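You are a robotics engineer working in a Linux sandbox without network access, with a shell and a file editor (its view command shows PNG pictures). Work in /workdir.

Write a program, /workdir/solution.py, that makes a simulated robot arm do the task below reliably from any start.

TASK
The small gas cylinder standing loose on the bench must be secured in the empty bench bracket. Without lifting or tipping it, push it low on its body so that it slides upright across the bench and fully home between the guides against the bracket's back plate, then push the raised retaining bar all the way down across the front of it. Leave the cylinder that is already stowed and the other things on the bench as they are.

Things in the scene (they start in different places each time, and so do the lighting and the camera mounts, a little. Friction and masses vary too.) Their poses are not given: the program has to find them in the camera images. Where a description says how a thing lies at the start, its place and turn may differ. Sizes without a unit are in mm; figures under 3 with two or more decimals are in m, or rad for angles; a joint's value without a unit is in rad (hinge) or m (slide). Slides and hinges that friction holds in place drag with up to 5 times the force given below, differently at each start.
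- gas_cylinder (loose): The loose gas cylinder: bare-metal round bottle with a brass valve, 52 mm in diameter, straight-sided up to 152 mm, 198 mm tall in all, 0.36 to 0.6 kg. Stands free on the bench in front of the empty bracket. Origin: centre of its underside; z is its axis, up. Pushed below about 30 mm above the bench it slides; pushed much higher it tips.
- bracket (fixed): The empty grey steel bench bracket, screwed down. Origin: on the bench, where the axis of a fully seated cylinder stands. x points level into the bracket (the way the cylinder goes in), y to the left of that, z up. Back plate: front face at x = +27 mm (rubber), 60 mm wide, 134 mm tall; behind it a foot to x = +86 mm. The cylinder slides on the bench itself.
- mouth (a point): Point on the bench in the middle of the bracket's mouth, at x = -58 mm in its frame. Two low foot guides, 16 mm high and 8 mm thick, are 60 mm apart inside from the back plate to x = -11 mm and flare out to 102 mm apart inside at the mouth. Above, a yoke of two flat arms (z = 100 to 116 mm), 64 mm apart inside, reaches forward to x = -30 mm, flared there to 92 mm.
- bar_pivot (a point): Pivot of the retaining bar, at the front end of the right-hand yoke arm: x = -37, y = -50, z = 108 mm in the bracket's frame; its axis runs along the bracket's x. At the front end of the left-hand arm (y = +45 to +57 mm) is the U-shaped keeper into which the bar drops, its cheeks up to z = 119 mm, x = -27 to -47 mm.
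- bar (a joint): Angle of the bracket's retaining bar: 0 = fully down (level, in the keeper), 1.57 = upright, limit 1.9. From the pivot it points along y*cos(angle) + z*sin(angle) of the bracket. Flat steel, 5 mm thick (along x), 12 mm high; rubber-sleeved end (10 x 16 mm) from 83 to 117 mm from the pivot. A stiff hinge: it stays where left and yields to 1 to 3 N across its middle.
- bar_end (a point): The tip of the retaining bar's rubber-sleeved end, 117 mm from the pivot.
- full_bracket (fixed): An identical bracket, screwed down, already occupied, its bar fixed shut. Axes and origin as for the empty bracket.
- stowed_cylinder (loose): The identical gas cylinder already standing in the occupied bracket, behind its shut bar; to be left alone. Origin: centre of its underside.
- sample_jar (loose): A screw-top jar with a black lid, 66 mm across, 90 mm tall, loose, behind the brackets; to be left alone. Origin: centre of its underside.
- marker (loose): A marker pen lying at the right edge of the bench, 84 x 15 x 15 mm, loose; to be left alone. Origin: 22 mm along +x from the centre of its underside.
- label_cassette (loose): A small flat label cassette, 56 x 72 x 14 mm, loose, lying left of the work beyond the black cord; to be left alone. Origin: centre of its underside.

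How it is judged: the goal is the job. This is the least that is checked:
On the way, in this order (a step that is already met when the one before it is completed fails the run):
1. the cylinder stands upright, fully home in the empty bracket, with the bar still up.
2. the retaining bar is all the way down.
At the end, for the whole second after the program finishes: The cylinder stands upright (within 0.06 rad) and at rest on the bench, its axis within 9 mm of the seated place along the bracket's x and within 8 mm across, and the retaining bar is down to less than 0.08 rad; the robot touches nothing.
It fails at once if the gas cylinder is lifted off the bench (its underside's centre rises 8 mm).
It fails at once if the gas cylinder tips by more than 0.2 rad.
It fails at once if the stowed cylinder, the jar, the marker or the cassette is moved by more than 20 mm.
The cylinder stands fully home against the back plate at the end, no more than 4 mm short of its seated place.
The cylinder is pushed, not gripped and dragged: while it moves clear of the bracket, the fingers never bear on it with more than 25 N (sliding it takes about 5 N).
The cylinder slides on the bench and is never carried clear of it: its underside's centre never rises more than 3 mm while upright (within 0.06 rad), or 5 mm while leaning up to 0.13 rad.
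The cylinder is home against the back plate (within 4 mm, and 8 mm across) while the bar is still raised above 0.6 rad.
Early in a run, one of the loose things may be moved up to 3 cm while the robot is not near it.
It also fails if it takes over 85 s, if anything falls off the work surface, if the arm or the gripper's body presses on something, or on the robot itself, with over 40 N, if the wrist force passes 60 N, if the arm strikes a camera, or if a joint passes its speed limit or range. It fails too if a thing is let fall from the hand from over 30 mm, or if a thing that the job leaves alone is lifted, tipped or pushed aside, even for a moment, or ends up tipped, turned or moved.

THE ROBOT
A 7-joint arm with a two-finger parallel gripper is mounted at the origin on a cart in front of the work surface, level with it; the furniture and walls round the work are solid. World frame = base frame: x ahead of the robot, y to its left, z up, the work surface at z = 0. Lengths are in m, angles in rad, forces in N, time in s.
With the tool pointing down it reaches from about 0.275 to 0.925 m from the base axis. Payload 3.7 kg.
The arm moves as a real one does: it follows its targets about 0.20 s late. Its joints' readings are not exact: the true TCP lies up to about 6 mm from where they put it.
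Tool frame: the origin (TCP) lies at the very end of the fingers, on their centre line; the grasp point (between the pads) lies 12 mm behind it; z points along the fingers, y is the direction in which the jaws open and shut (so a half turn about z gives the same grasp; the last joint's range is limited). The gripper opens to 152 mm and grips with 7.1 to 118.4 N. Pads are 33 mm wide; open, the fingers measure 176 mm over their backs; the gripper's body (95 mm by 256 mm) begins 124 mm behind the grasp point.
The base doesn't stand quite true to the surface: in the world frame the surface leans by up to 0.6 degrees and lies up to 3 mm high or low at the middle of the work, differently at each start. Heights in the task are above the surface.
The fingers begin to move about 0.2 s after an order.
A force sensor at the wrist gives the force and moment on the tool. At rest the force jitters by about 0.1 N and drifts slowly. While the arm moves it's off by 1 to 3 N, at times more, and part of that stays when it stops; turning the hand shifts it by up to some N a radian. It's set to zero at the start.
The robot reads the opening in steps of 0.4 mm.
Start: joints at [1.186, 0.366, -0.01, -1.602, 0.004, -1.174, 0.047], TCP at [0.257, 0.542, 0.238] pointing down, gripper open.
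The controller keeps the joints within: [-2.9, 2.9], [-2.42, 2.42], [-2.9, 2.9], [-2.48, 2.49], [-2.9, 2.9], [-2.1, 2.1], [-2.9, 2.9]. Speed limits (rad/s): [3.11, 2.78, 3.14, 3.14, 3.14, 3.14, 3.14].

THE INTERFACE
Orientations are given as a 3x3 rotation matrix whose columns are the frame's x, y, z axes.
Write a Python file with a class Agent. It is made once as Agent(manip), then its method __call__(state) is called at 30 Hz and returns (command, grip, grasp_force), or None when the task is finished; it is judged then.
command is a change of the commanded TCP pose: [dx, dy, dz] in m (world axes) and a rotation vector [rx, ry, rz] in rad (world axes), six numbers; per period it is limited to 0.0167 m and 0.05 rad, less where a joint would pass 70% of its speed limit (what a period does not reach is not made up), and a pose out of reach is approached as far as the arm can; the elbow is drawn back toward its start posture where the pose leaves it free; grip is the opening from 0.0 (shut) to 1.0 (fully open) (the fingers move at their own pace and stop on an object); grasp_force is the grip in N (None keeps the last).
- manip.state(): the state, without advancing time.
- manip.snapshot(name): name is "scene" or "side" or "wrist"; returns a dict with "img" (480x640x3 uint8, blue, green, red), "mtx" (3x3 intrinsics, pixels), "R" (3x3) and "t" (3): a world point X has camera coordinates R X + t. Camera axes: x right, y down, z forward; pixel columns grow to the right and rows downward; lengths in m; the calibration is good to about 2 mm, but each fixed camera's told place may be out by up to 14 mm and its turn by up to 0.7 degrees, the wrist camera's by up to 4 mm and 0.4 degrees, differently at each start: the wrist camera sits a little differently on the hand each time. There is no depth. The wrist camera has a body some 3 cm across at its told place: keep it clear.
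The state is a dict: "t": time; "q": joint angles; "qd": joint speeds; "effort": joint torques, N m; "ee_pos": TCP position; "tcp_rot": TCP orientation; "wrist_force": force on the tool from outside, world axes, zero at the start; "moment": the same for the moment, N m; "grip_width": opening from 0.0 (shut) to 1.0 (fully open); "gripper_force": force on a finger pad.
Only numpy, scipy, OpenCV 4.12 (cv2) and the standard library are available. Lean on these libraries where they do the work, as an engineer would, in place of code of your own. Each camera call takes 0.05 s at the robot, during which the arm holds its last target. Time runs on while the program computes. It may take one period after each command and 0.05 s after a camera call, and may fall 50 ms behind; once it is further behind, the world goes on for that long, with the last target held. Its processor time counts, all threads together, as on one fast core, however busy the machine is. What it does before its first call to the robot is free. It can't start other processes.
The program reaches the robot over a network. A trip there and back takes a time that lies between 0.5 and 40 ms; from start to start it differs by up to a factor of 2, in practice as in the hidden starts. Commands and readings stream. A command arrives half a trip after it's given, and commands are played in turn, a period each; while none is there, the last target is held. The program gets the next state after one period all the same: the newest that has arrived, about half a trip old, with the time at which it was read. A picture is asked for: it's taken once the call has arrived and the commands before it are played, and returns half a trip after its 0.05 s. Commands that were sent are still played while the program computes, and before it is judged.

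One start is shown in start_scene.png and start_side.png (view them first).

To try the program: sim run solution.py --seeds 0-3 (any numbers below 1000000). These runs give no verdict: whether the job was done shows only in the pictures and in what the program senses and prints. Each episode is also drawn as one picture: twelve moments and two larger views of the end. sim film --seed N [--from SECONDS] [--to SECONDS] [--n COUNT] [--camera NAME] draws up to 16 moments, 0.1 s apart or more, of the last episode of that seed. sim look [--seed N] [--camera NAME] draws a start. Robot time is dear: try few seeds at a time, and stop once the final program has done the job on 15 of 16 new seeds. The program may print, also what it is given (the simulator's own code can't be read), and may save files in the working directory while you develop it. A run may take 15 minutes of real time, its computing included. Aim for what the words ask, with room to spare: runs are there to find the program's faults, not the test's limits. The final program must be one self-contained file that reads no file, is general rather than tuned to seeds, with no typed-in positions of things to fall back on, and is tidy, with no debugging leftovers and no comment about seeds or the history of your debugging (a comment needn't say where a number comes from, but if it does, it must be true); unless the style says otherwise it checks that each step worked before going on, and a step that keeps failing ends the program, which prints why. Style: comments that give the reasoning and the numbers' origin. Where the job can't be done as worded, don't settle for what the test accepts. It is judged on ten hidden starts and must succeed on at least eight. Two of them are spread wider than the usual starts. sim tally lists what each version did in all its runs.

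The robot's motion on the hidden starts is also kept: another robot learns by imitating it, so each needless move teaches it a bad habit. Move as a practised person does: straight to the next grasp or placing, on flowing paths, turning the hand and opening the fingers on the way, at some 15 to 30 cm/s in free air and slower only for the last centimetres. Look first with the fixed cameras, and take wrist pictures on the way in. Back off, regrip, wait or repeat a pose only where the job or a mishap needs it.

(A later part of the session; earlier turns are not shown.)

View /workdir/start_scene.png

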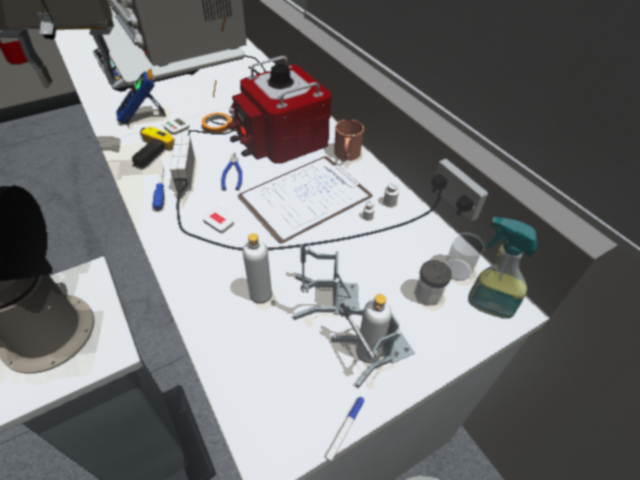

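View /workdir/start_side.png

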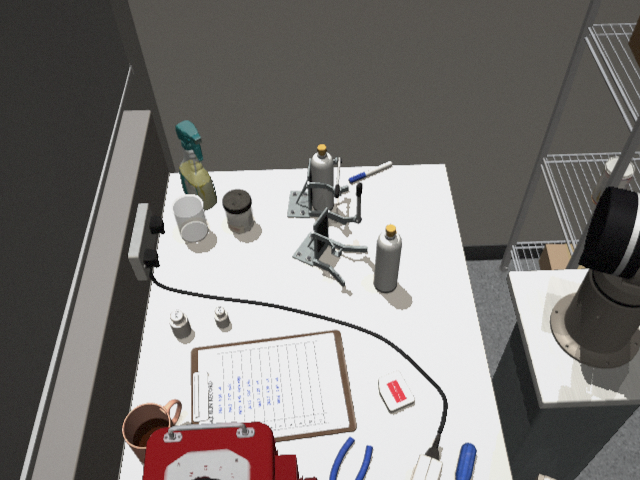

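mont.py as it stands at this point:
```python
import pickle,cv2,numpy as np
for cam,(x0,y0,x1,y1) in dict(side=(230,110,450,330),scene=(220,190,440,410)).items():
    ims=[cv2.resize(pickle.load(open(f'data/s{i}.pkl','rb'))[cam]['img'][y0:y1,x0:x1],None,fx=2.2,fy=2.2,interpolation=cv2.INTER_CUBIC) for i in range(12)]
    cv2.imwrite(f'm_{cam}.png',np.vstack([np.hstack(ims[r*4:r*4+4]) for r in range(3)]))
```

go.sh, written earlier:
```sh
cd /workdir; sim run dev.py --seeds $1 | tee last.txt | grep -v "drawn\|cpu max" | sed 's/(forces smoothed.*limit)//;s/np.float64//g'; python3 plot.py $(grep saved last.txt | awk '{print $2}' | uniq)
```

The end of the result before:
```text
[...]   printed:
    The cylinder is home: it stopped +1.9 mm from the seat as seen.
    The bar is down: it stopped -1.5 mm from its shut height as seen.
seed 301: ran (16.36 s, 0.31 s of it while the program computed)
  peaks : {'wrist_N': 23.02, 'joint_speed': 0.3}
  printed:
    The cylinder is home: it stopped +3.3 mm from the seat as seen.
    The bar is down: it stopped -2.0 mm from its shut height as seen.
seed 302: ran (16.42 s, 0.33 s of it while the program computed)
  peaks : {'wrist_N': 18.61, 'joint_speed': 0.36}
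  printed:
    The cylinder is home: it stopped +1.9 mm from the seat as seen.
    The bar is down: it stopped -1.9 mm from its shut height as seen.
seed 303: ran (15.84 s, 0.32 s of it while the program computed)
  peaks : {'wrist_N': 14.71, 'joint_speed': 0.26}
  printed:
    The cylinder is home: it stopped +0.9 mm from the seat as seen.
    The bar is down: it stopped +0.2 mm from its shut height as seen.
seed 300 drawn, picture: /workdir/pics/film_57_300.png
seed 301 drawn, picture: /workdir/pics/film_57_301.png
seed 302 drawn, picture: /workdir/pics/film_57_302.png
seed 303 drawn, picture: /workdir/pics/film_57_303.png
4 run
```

```bash
cd /workdir && cat > mont.py <<'E'
import cv2,sys,glob,numpy as np,os
rows=[]
for s in sys.argv[1:]:
    im=cv2.imread(max(glob.glob(f'pics/film_*_{s}.png'),key=os.path.getmtime))
    a=cv2.resize(im[:225,:300][60:225,80:300],(440,330),interpolation=cv2.INTER_CUBIC);b=cv2.resize(im[450:675,900:][60:225,80:300],(440,330),interpolation=cv2.INTER_CUBIC)
    r=np.hstack([a,b,im[675:1005,:600],cv2.resize(im[775:995,680:1000],(480,330))]);cv2.putText(r,s,(5,25),0,.8,(0,0,255),2);rows.append(r)
cv2.imwrite('m.png',np.vstack(rows))
E
python3 mont.py 300 301 302 303
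```

View /workdir/m.png

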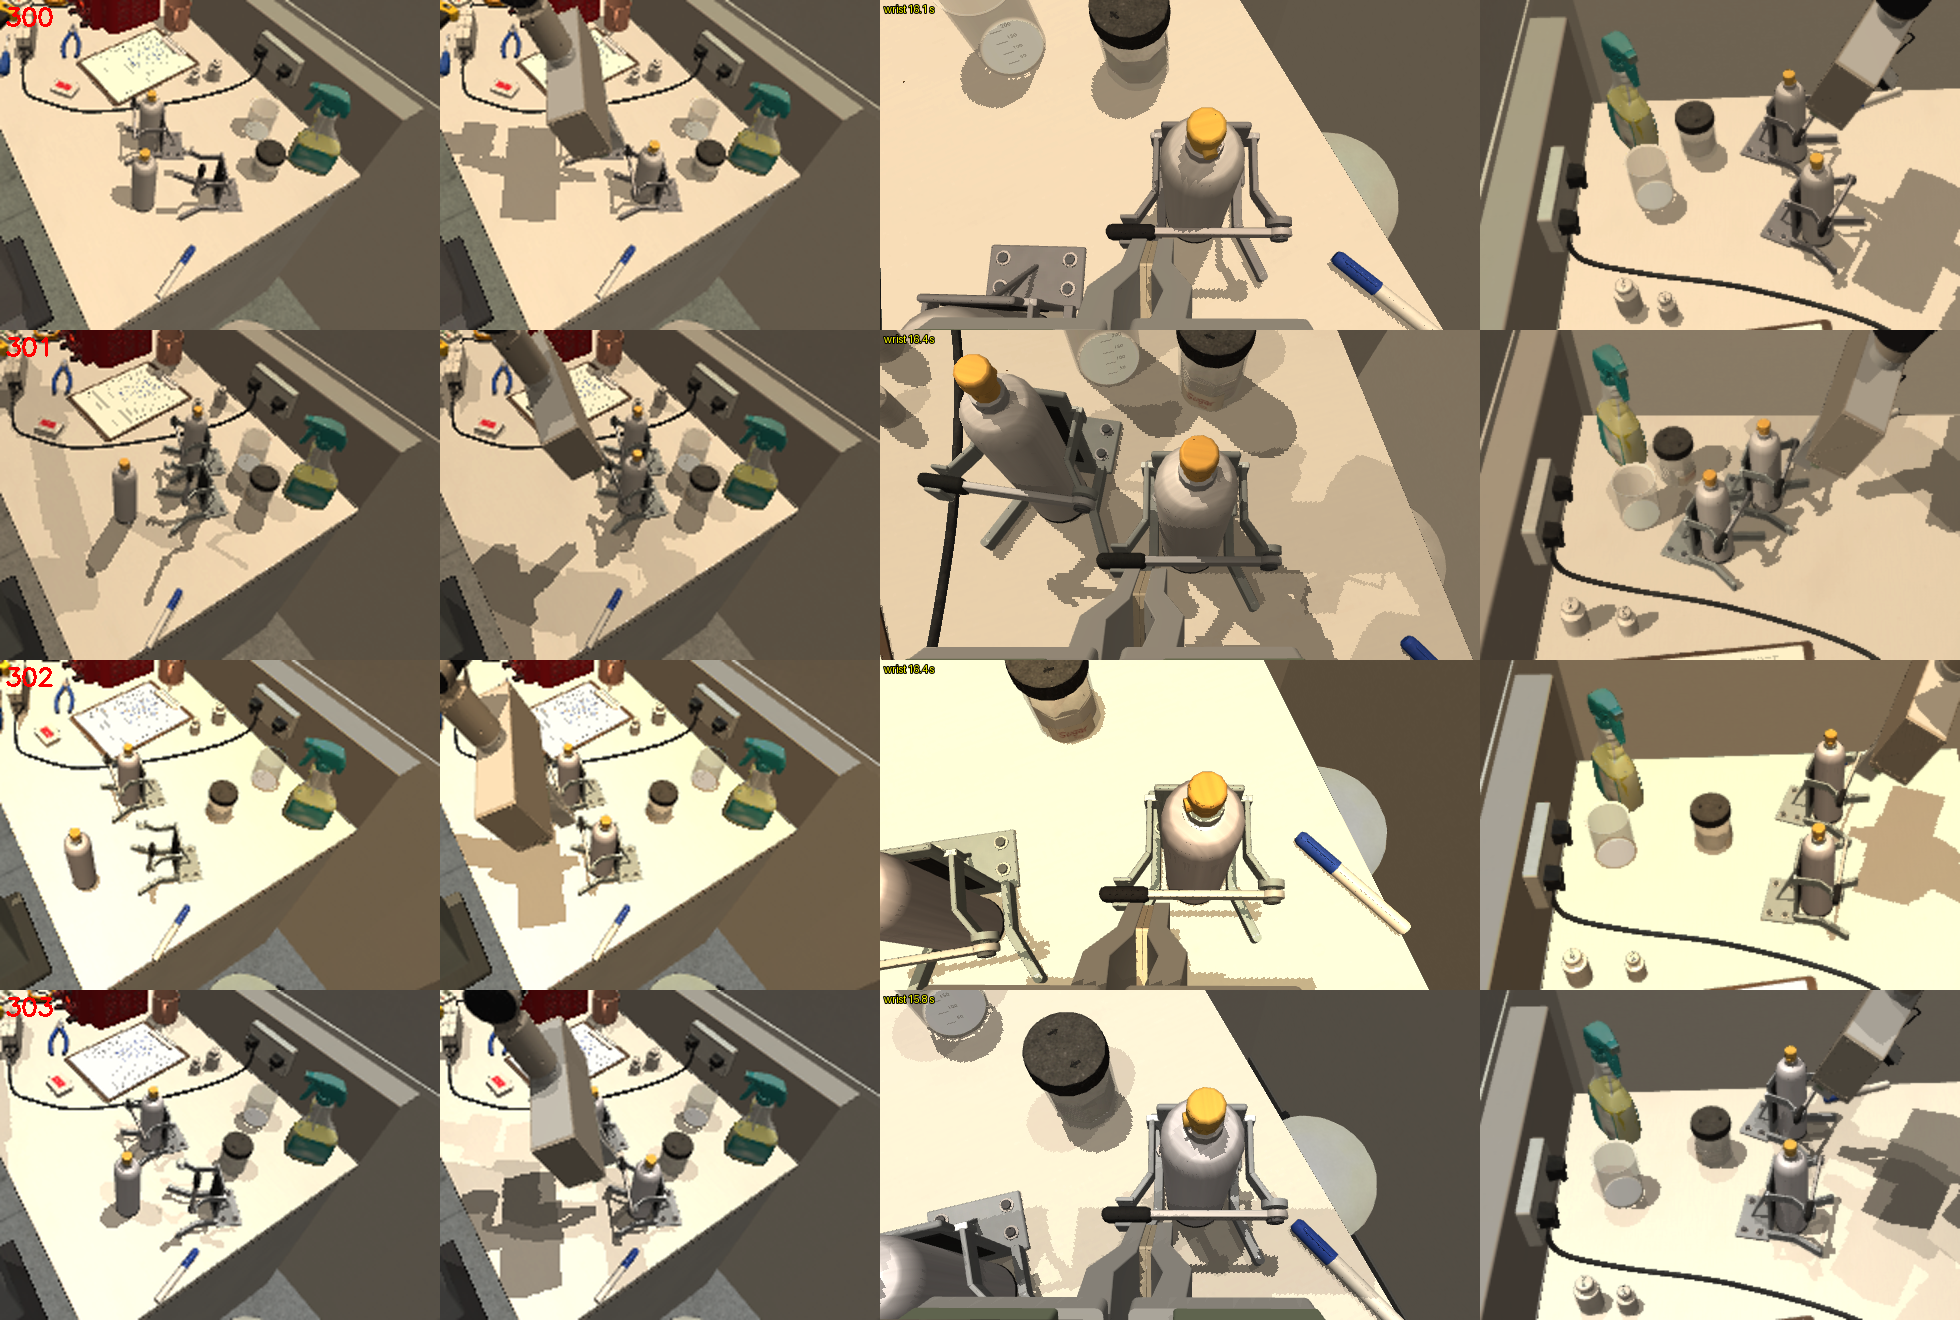

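```bash
cd /workdir && sim run solution.py --seeds 304-307 | sed 's/(forces smoothed.*limit)//' | grep -v drawn; python3 mont.py 304 305 306 307
```

View /workdir/m.png

```text
seed 304: ran (15.95 s, 0.33 s of it while the program computed)
  peaks : {'wrist_N': 21.81, 'joint_speed': 0.34}
  printed:
    The cylinder is home: it stopped +2.6 mm from the seat as seen.
    The bar is down: it stopped -2.0 mm from its shut height as seen.
seed 305: ran (16.65 s, 0.32 s of it while the program computed)
  peaks : {'wrist_N': 28.32, 'joint_speed': 0.41}
  printed:
    The cylinder is home: it stopped +3.2 mm from the seat as seen.
    The bar is down: it stopped -1.3 mm from its shut height as seen.
seed 306: ran (16.31 s, 0.36 s of it while the program computed)
  peaks : {'wrist_N': 24.54, 'joint_speed': 0.34}
  printed:
    The cylinder is home: it stopped +2.8 mm from the seat as seen.
    The bar is down: it stopped -1.2 mm from its shut height as seen.
seed 307: ran (15.8 s, 0.35 s of it while the program computed)
  peaks : {'wrist_N': 18.62, 'joint_speed': 0.3}
  printed:
    The cylinder is home: it stopped +1.9 mm from the seat as seen.
    The bar is down: it stopped -1.6 mm from its shut height as seen.
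4 run
```

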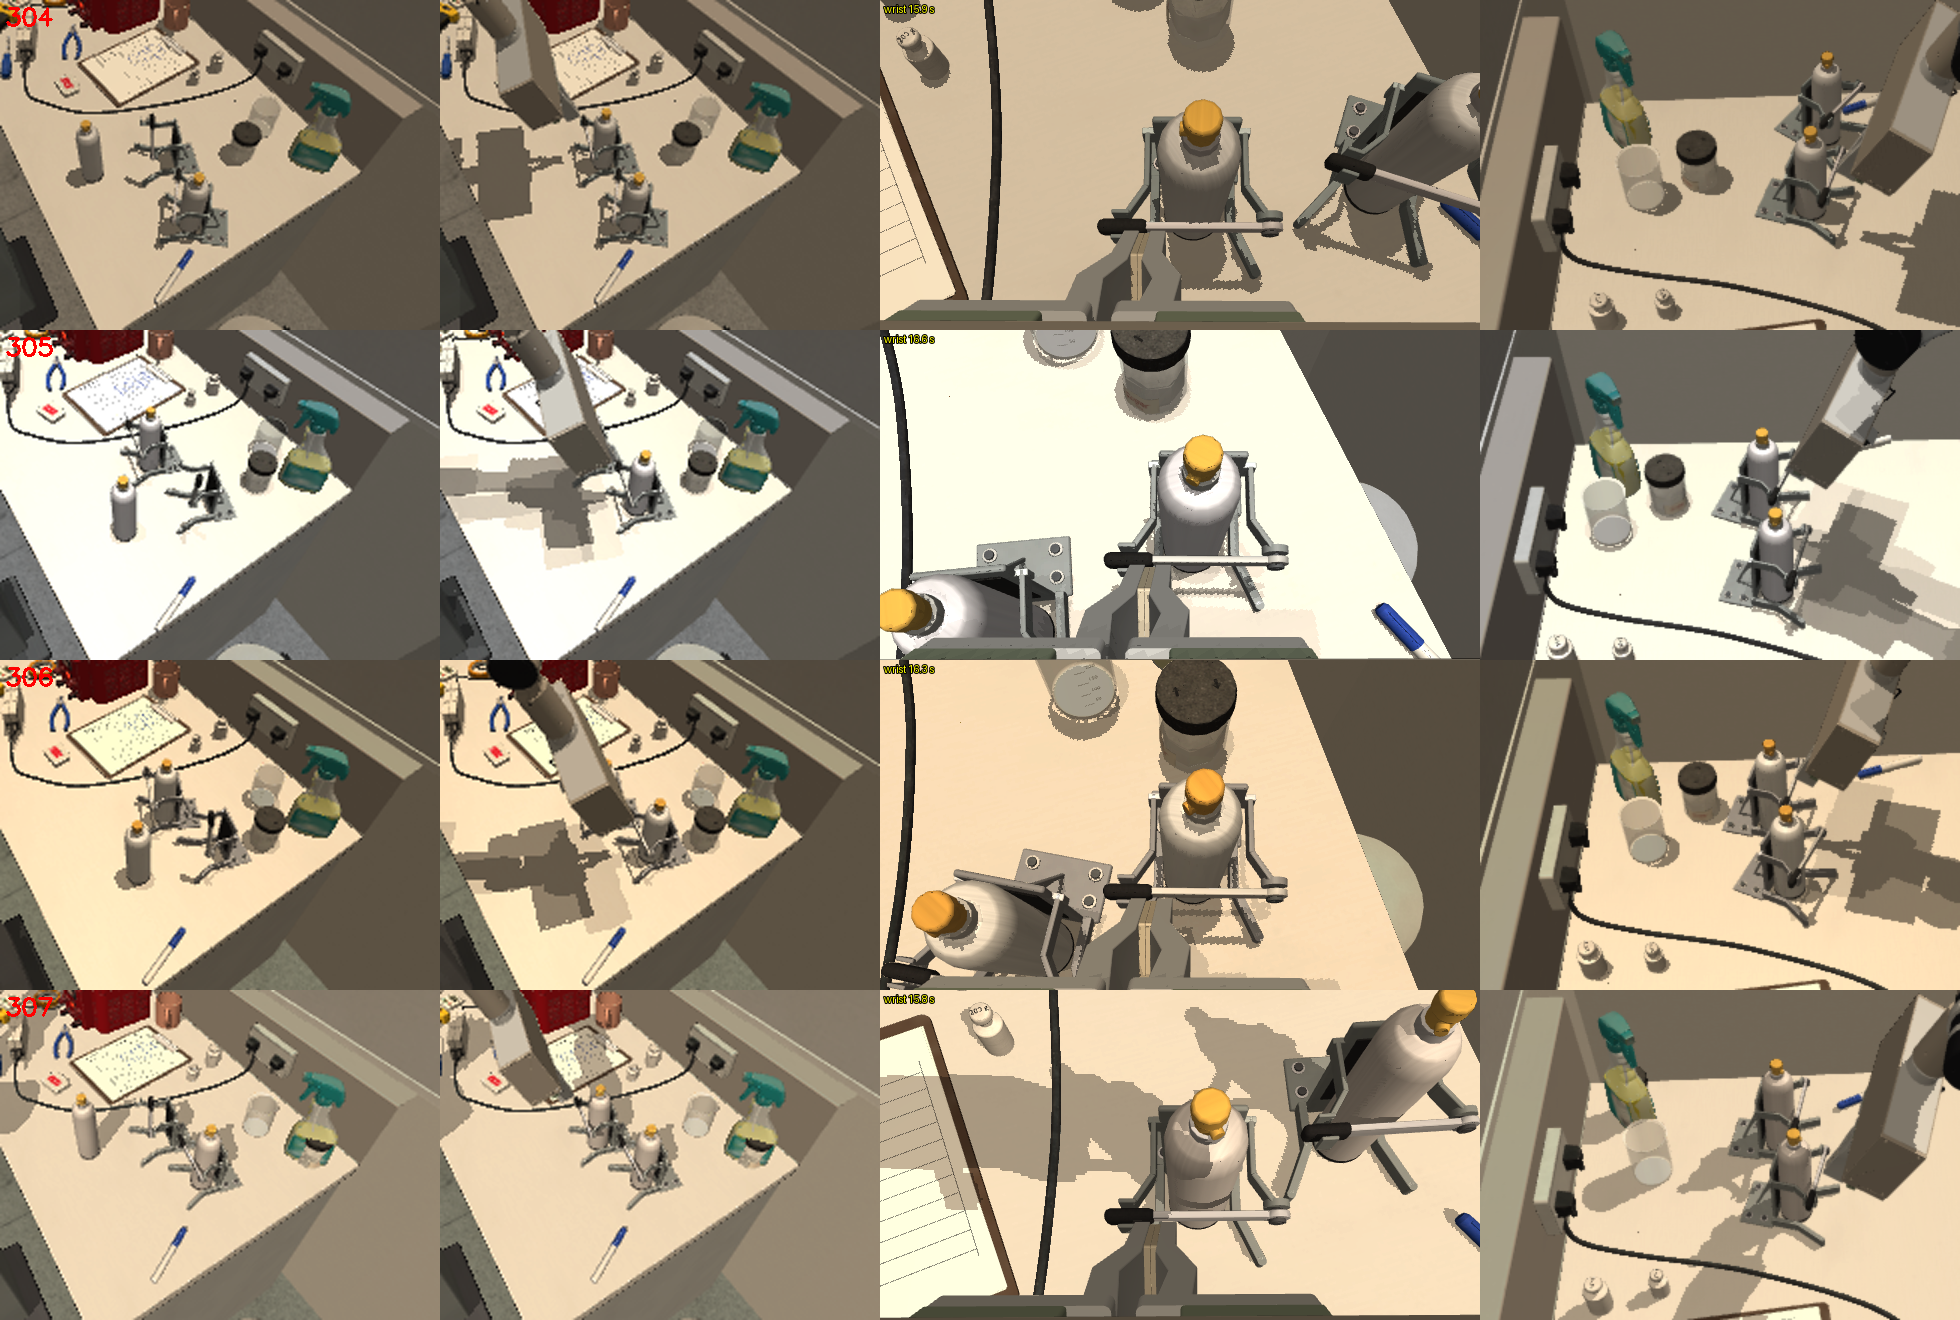

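```bash
cd /workdir && sh go.sh 305; cp m.png m305.png; sim run solution.py --seeds 308-311 | sed 's/(forces smoothed.*limit)//' | grep -v drawn; python3 mont.py 308 309 310 311
```

View /workdir/m305.png

View /workdir/m.png

```text
seed 305: ran (16.65 s, 0.32 s of it while the program computed)
  peaks : {'wrist_N': 28.32, 'joint_speed': 0.41}
  printed:
    The cylinder is home: it stopped +3.2 mm from the seat as seen.
    The bar is down: it stopped -1.3 mm from its shut height as seen.
    saved 43650
     0.00 [ 0.6012 -0.341  -0.0002 -0.3811  1.75  ] cyl [ 0.4305 -0.3008] st [-0.08    0.1511] slope [-2.  4.] lag 10.0 0.0
     4.37 [ 0.6055 -0.3323 -0.0062 -0.3785  1.75  ] cyl [ 0.434 -0.293] st [-0.0805  0.1503] slope [-5.  7.] lag 11.0 0.0
     5.45 [ 0.6061 -0.3325 -0.0055 -0.3761  1.75  ] cyl [ 0.4342 -0.293 ] st [-0.0805  0.1507] slope [-5.  9.] lag 8.0 0.0
1 run
seed 308: ran (16.13 s, 0.34 s of it while the program computed)
  peaks : {'wrist_N': 18.55, 'joint_speed': 0.3}
  printed:
    The cylinder is home: it stopped +1.8 mm from the seat as seen.
    The bar is down: it stopped -1.4 mm from its shut height as seen.
seed 309: ran (15.72 s, 0.34 s of it while the program computed)
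  peaks : {'wrist_N': 23.88, 'joint_speed': 0.3}
  printed:
    The cylinder is home: it stopped +3.0 mm from the seat as seen.
    The bar is down: it stopped +0.4 mm from its shut height as seen.
seed 310: ran (15.97 s, 0.3 s of it while the program computed)
  peaks : {'wrist_N': 21.11, 'joint_speed': 0.34}
  printed:
    The cylinder is home: it stopped +0.6 mm from the seat as seen.
    The bar is down: it stopped -0.6 mm from its shut height as seen.
seed 311: ran (15.83 s, 0.33 s of it while the program computed)
  peaks : {'wrist_N': 22.59, 'joint_speed': 0.22}
  printed:
    The cylinder is home: it stopped +1.8 mm from the seat as seen.
    The bar is down: it stopped -0.9 mm from its shut height as seen.
4 run
```

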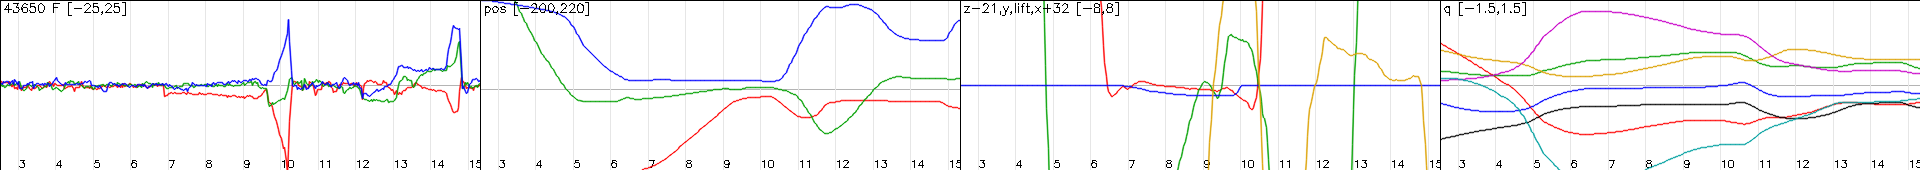

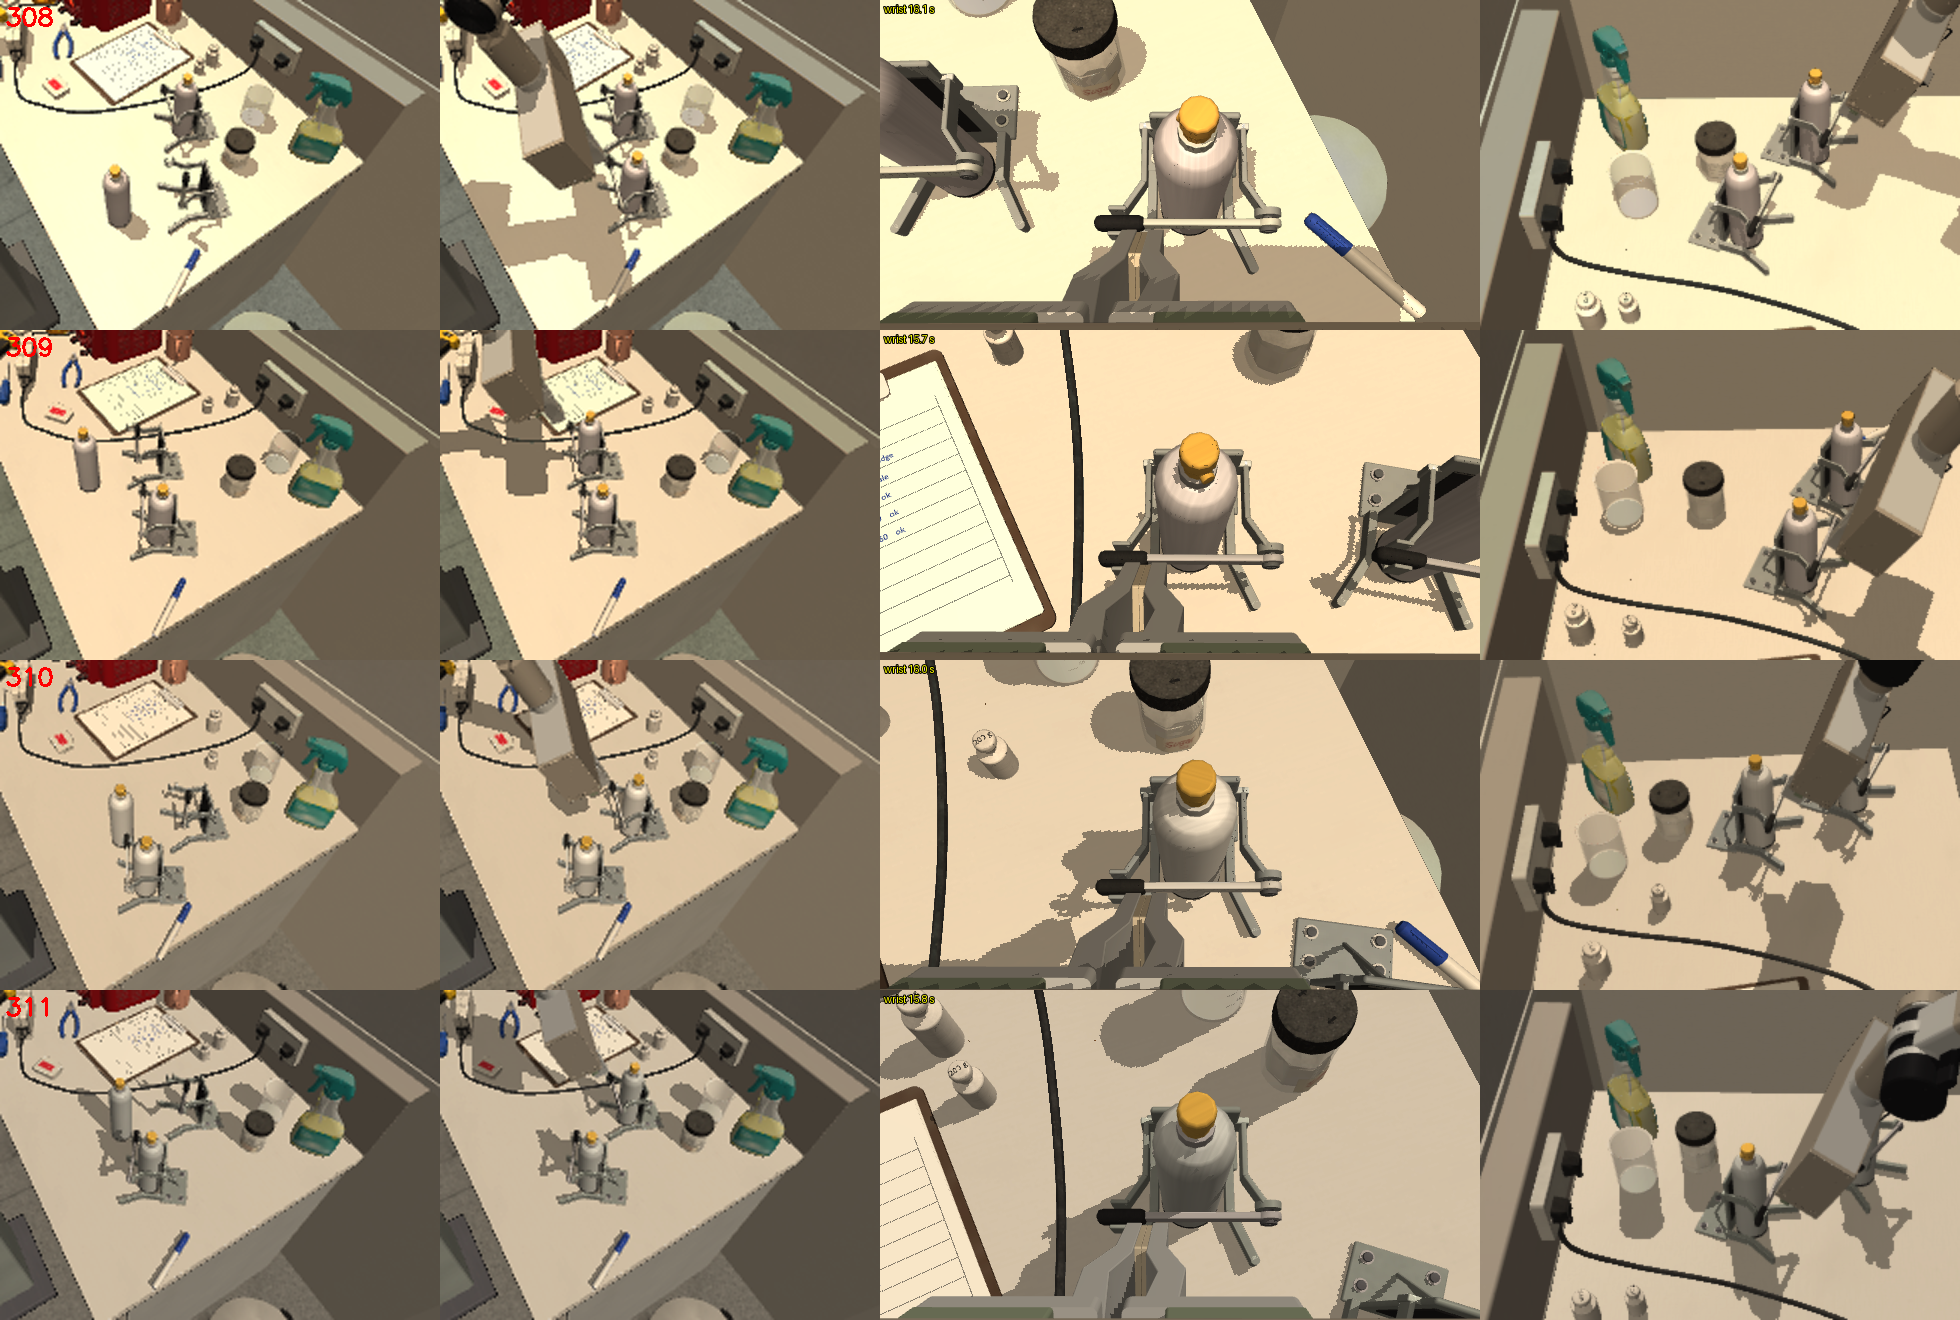

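```bash
cd /workdir && sim run solution.py --seeds 312-315 | sed 's/(forces smoothed.*limit)//' | grep -v drawn; python3 mont.py 312 313 314 315
```

View /workdir/m.png

```text
seed 312: ran (15.26 s, 0.3 s of it while the program computed)
  peaks : {'wrist_N': 18.31, 'joint_speed': 0.18}
  printed:
    The cylinder is home: it stopped +1.9 mm from the seat as seen.
    The bar is down: it stopped -2.2 mm from its shut height as seen.
seed 313: ran (15.41 s, 0.32 s of it while the program computed)
  peaks : {'wrist_N': 19.96, 'joint_speed': 0.17}
  printed:
    The cylinder is home: it stopped +2.3 mm from the seat as seen.
    The bar is down: it stopped -1.5 mm from its shut height as seen.
seed 314: ran (15.82 s, 0.3 s of it while the program computed)
  peaks : {'wrist_N': 17.67, 'joint_speed': 0.29}
  printed:
    The cylinder is home: it stopped +2.7 mm from the seat as seen.
    The bar is down: it stopped -2.3 mm from its shut height as seen.
seed 315: ran (15.77 s, 0.31 s of it while the program computed)
  peaks : {'wrist_N': 21.09, 'joint_speed': 0.28}
  printed:
    The cylinder is home: it stopped +2.3 mm from the seat as seen.
    The bar is down: it stopped +0.2 mm from its shut height as seen.
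4 run
```

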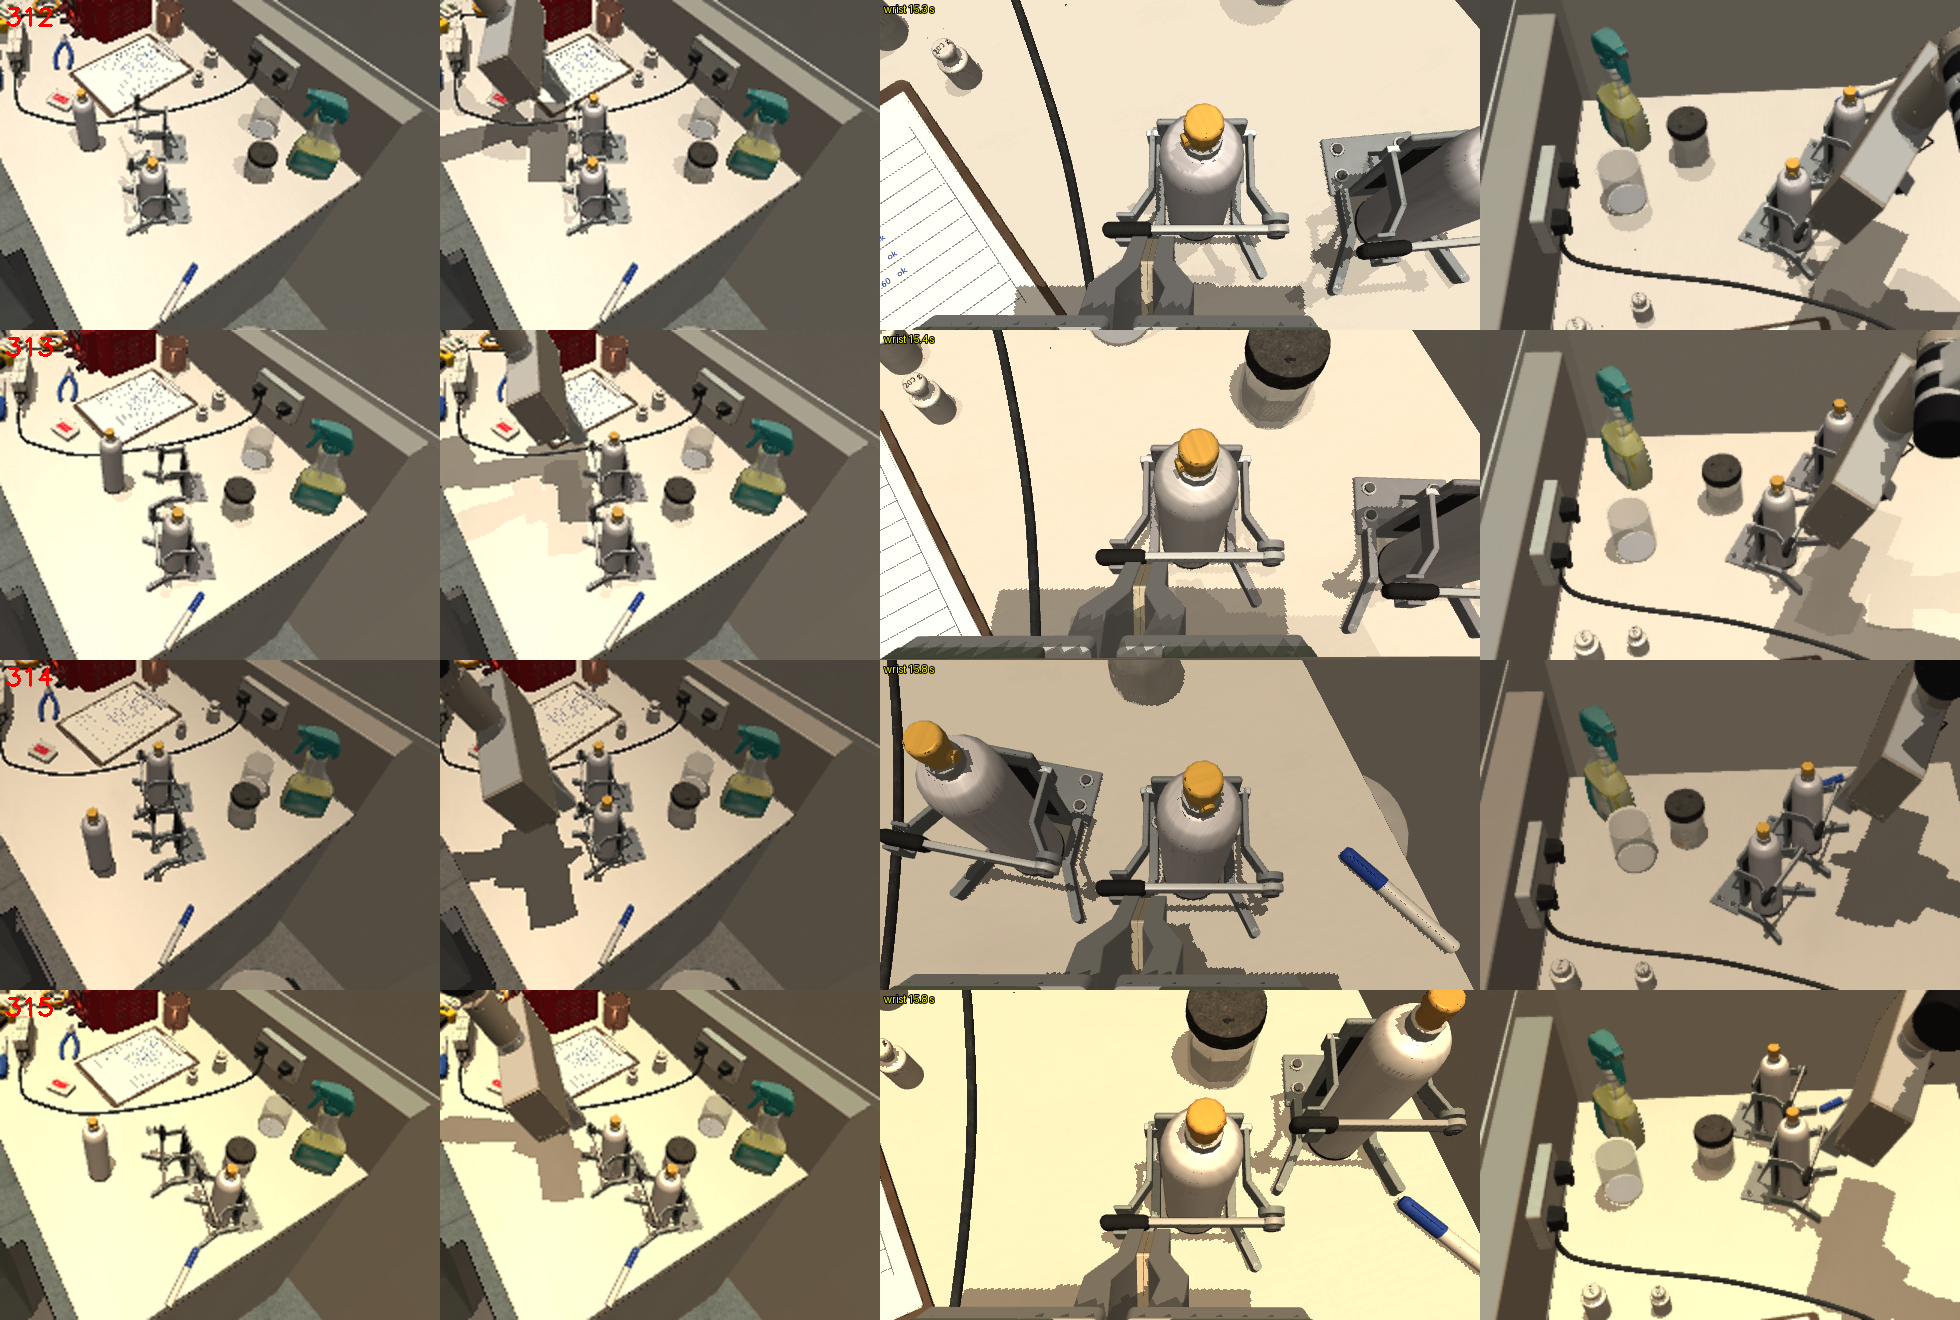

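```bash
cd /workdir && sim film --seed 305 --from 7 --to 11.5 --n 12 --camera side; sim tally | tail -25; md5sum solution.py; grep -n "print\|seed\|open(" solution.py
```

```text
picture: /workdir/pics/part_2_305.png
version 1, probe.py: 12 runs, on seeds 0-11; peak wrist force 0 N, highest fall 0 mm, largest shift of a thing to be left alone 0 mm
version 2, probe2.py: 1 runs, on seeds 4; peak wrist force 1 N, highest fall 0 mm, largest shift of a thing to be left alone 0 mm
version 3, dev.py: 2 runs, on seeds 2,4; peak wrist force 18 N, highest fall 0 mm, largest shift of a thing to be left alone 0 mm
version 4, exp1.py: 3 runs, on seeds 1-2,4; peak wrist force 62 N, highest fall 0 mm, largest shift of a thing to be left alone 0 mm
version 5, dev.py: 3 runs, on seeds 4; peak wrist force 27 N, highest fall 0 mm, largest shift of a thing to be left alone 0 mm
version 6, exp2.py: 1 runs, on seeds 2; peak wrist force 17 N, highest fall 0 mm, largest shift of a thing to be left alone 0 mm
version 7, dev.py: 4 runs, on seeds 5,8-9,11; peak wrist force 39 N, highest fall 0 mm, largest shift of a thing to be left alone 0 mm
version 8, dev.py: 4 runs, on seeds 1,5,9,11; peak wrist force 27 N, highest fall 0 mm, largest shift of a thing to be left alone 0 mm
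version 9, dev.py: 20 runs, on seeds 9,100-112,203,305; peak wrist force 33 N, highest fall 0 mm, largest shift of a thing to be left alone 0 mm
version 10, solution.py: 4 runs, on seeds 200-203; peak wrist force 32 N, highest fall 0 mm, largest shift of a thing to be left alone 0 mm
version 11, solution.py as it stands: 16 runs, on seeds 300-315; peak wrist force 28 N, highest fall 0 mm, largest shift of a thing to be left alone 0 mm
7d8bf70d5d292e1f22026dd429cb5149  solution.py
727:        print(f"The cylinder is home: it stopped {-short() / MM:+.1f} mm from the seat as seen.")
767:        print(f"The bar is down: it stopped {height() / MM:+.1f} mm from its shut height as seen.")
784:                print("Trying again:", why)
797:            print("Giving up:", why)
```

View /workdir/pics/part_2_305.png

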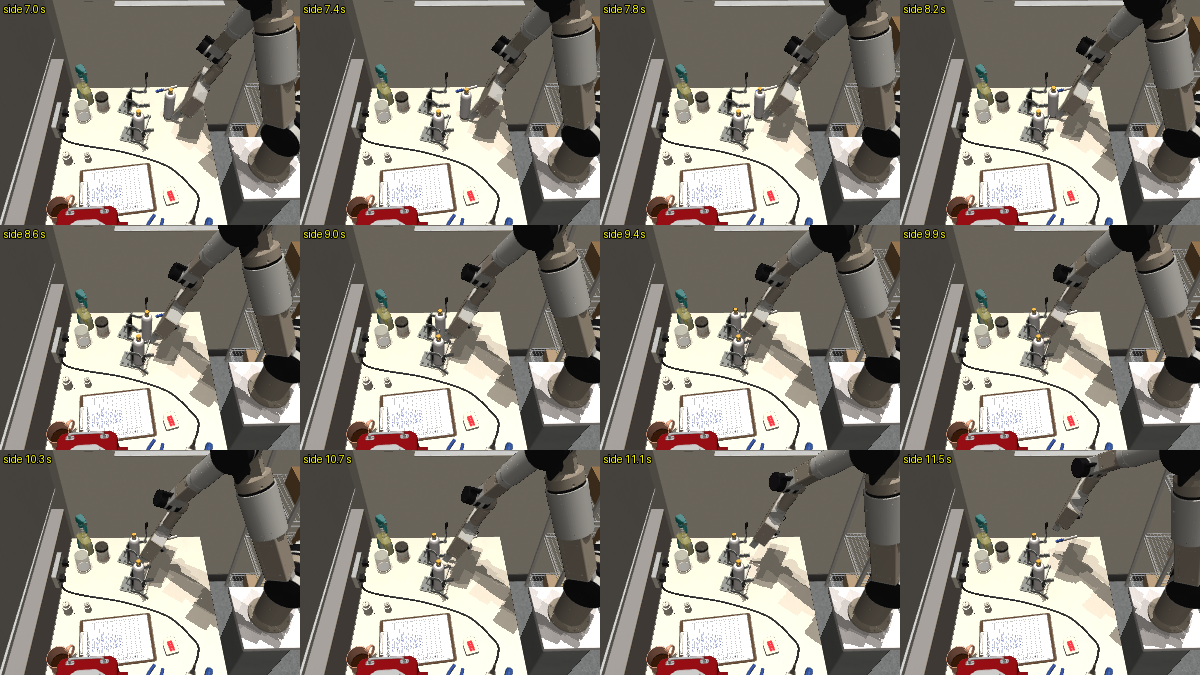

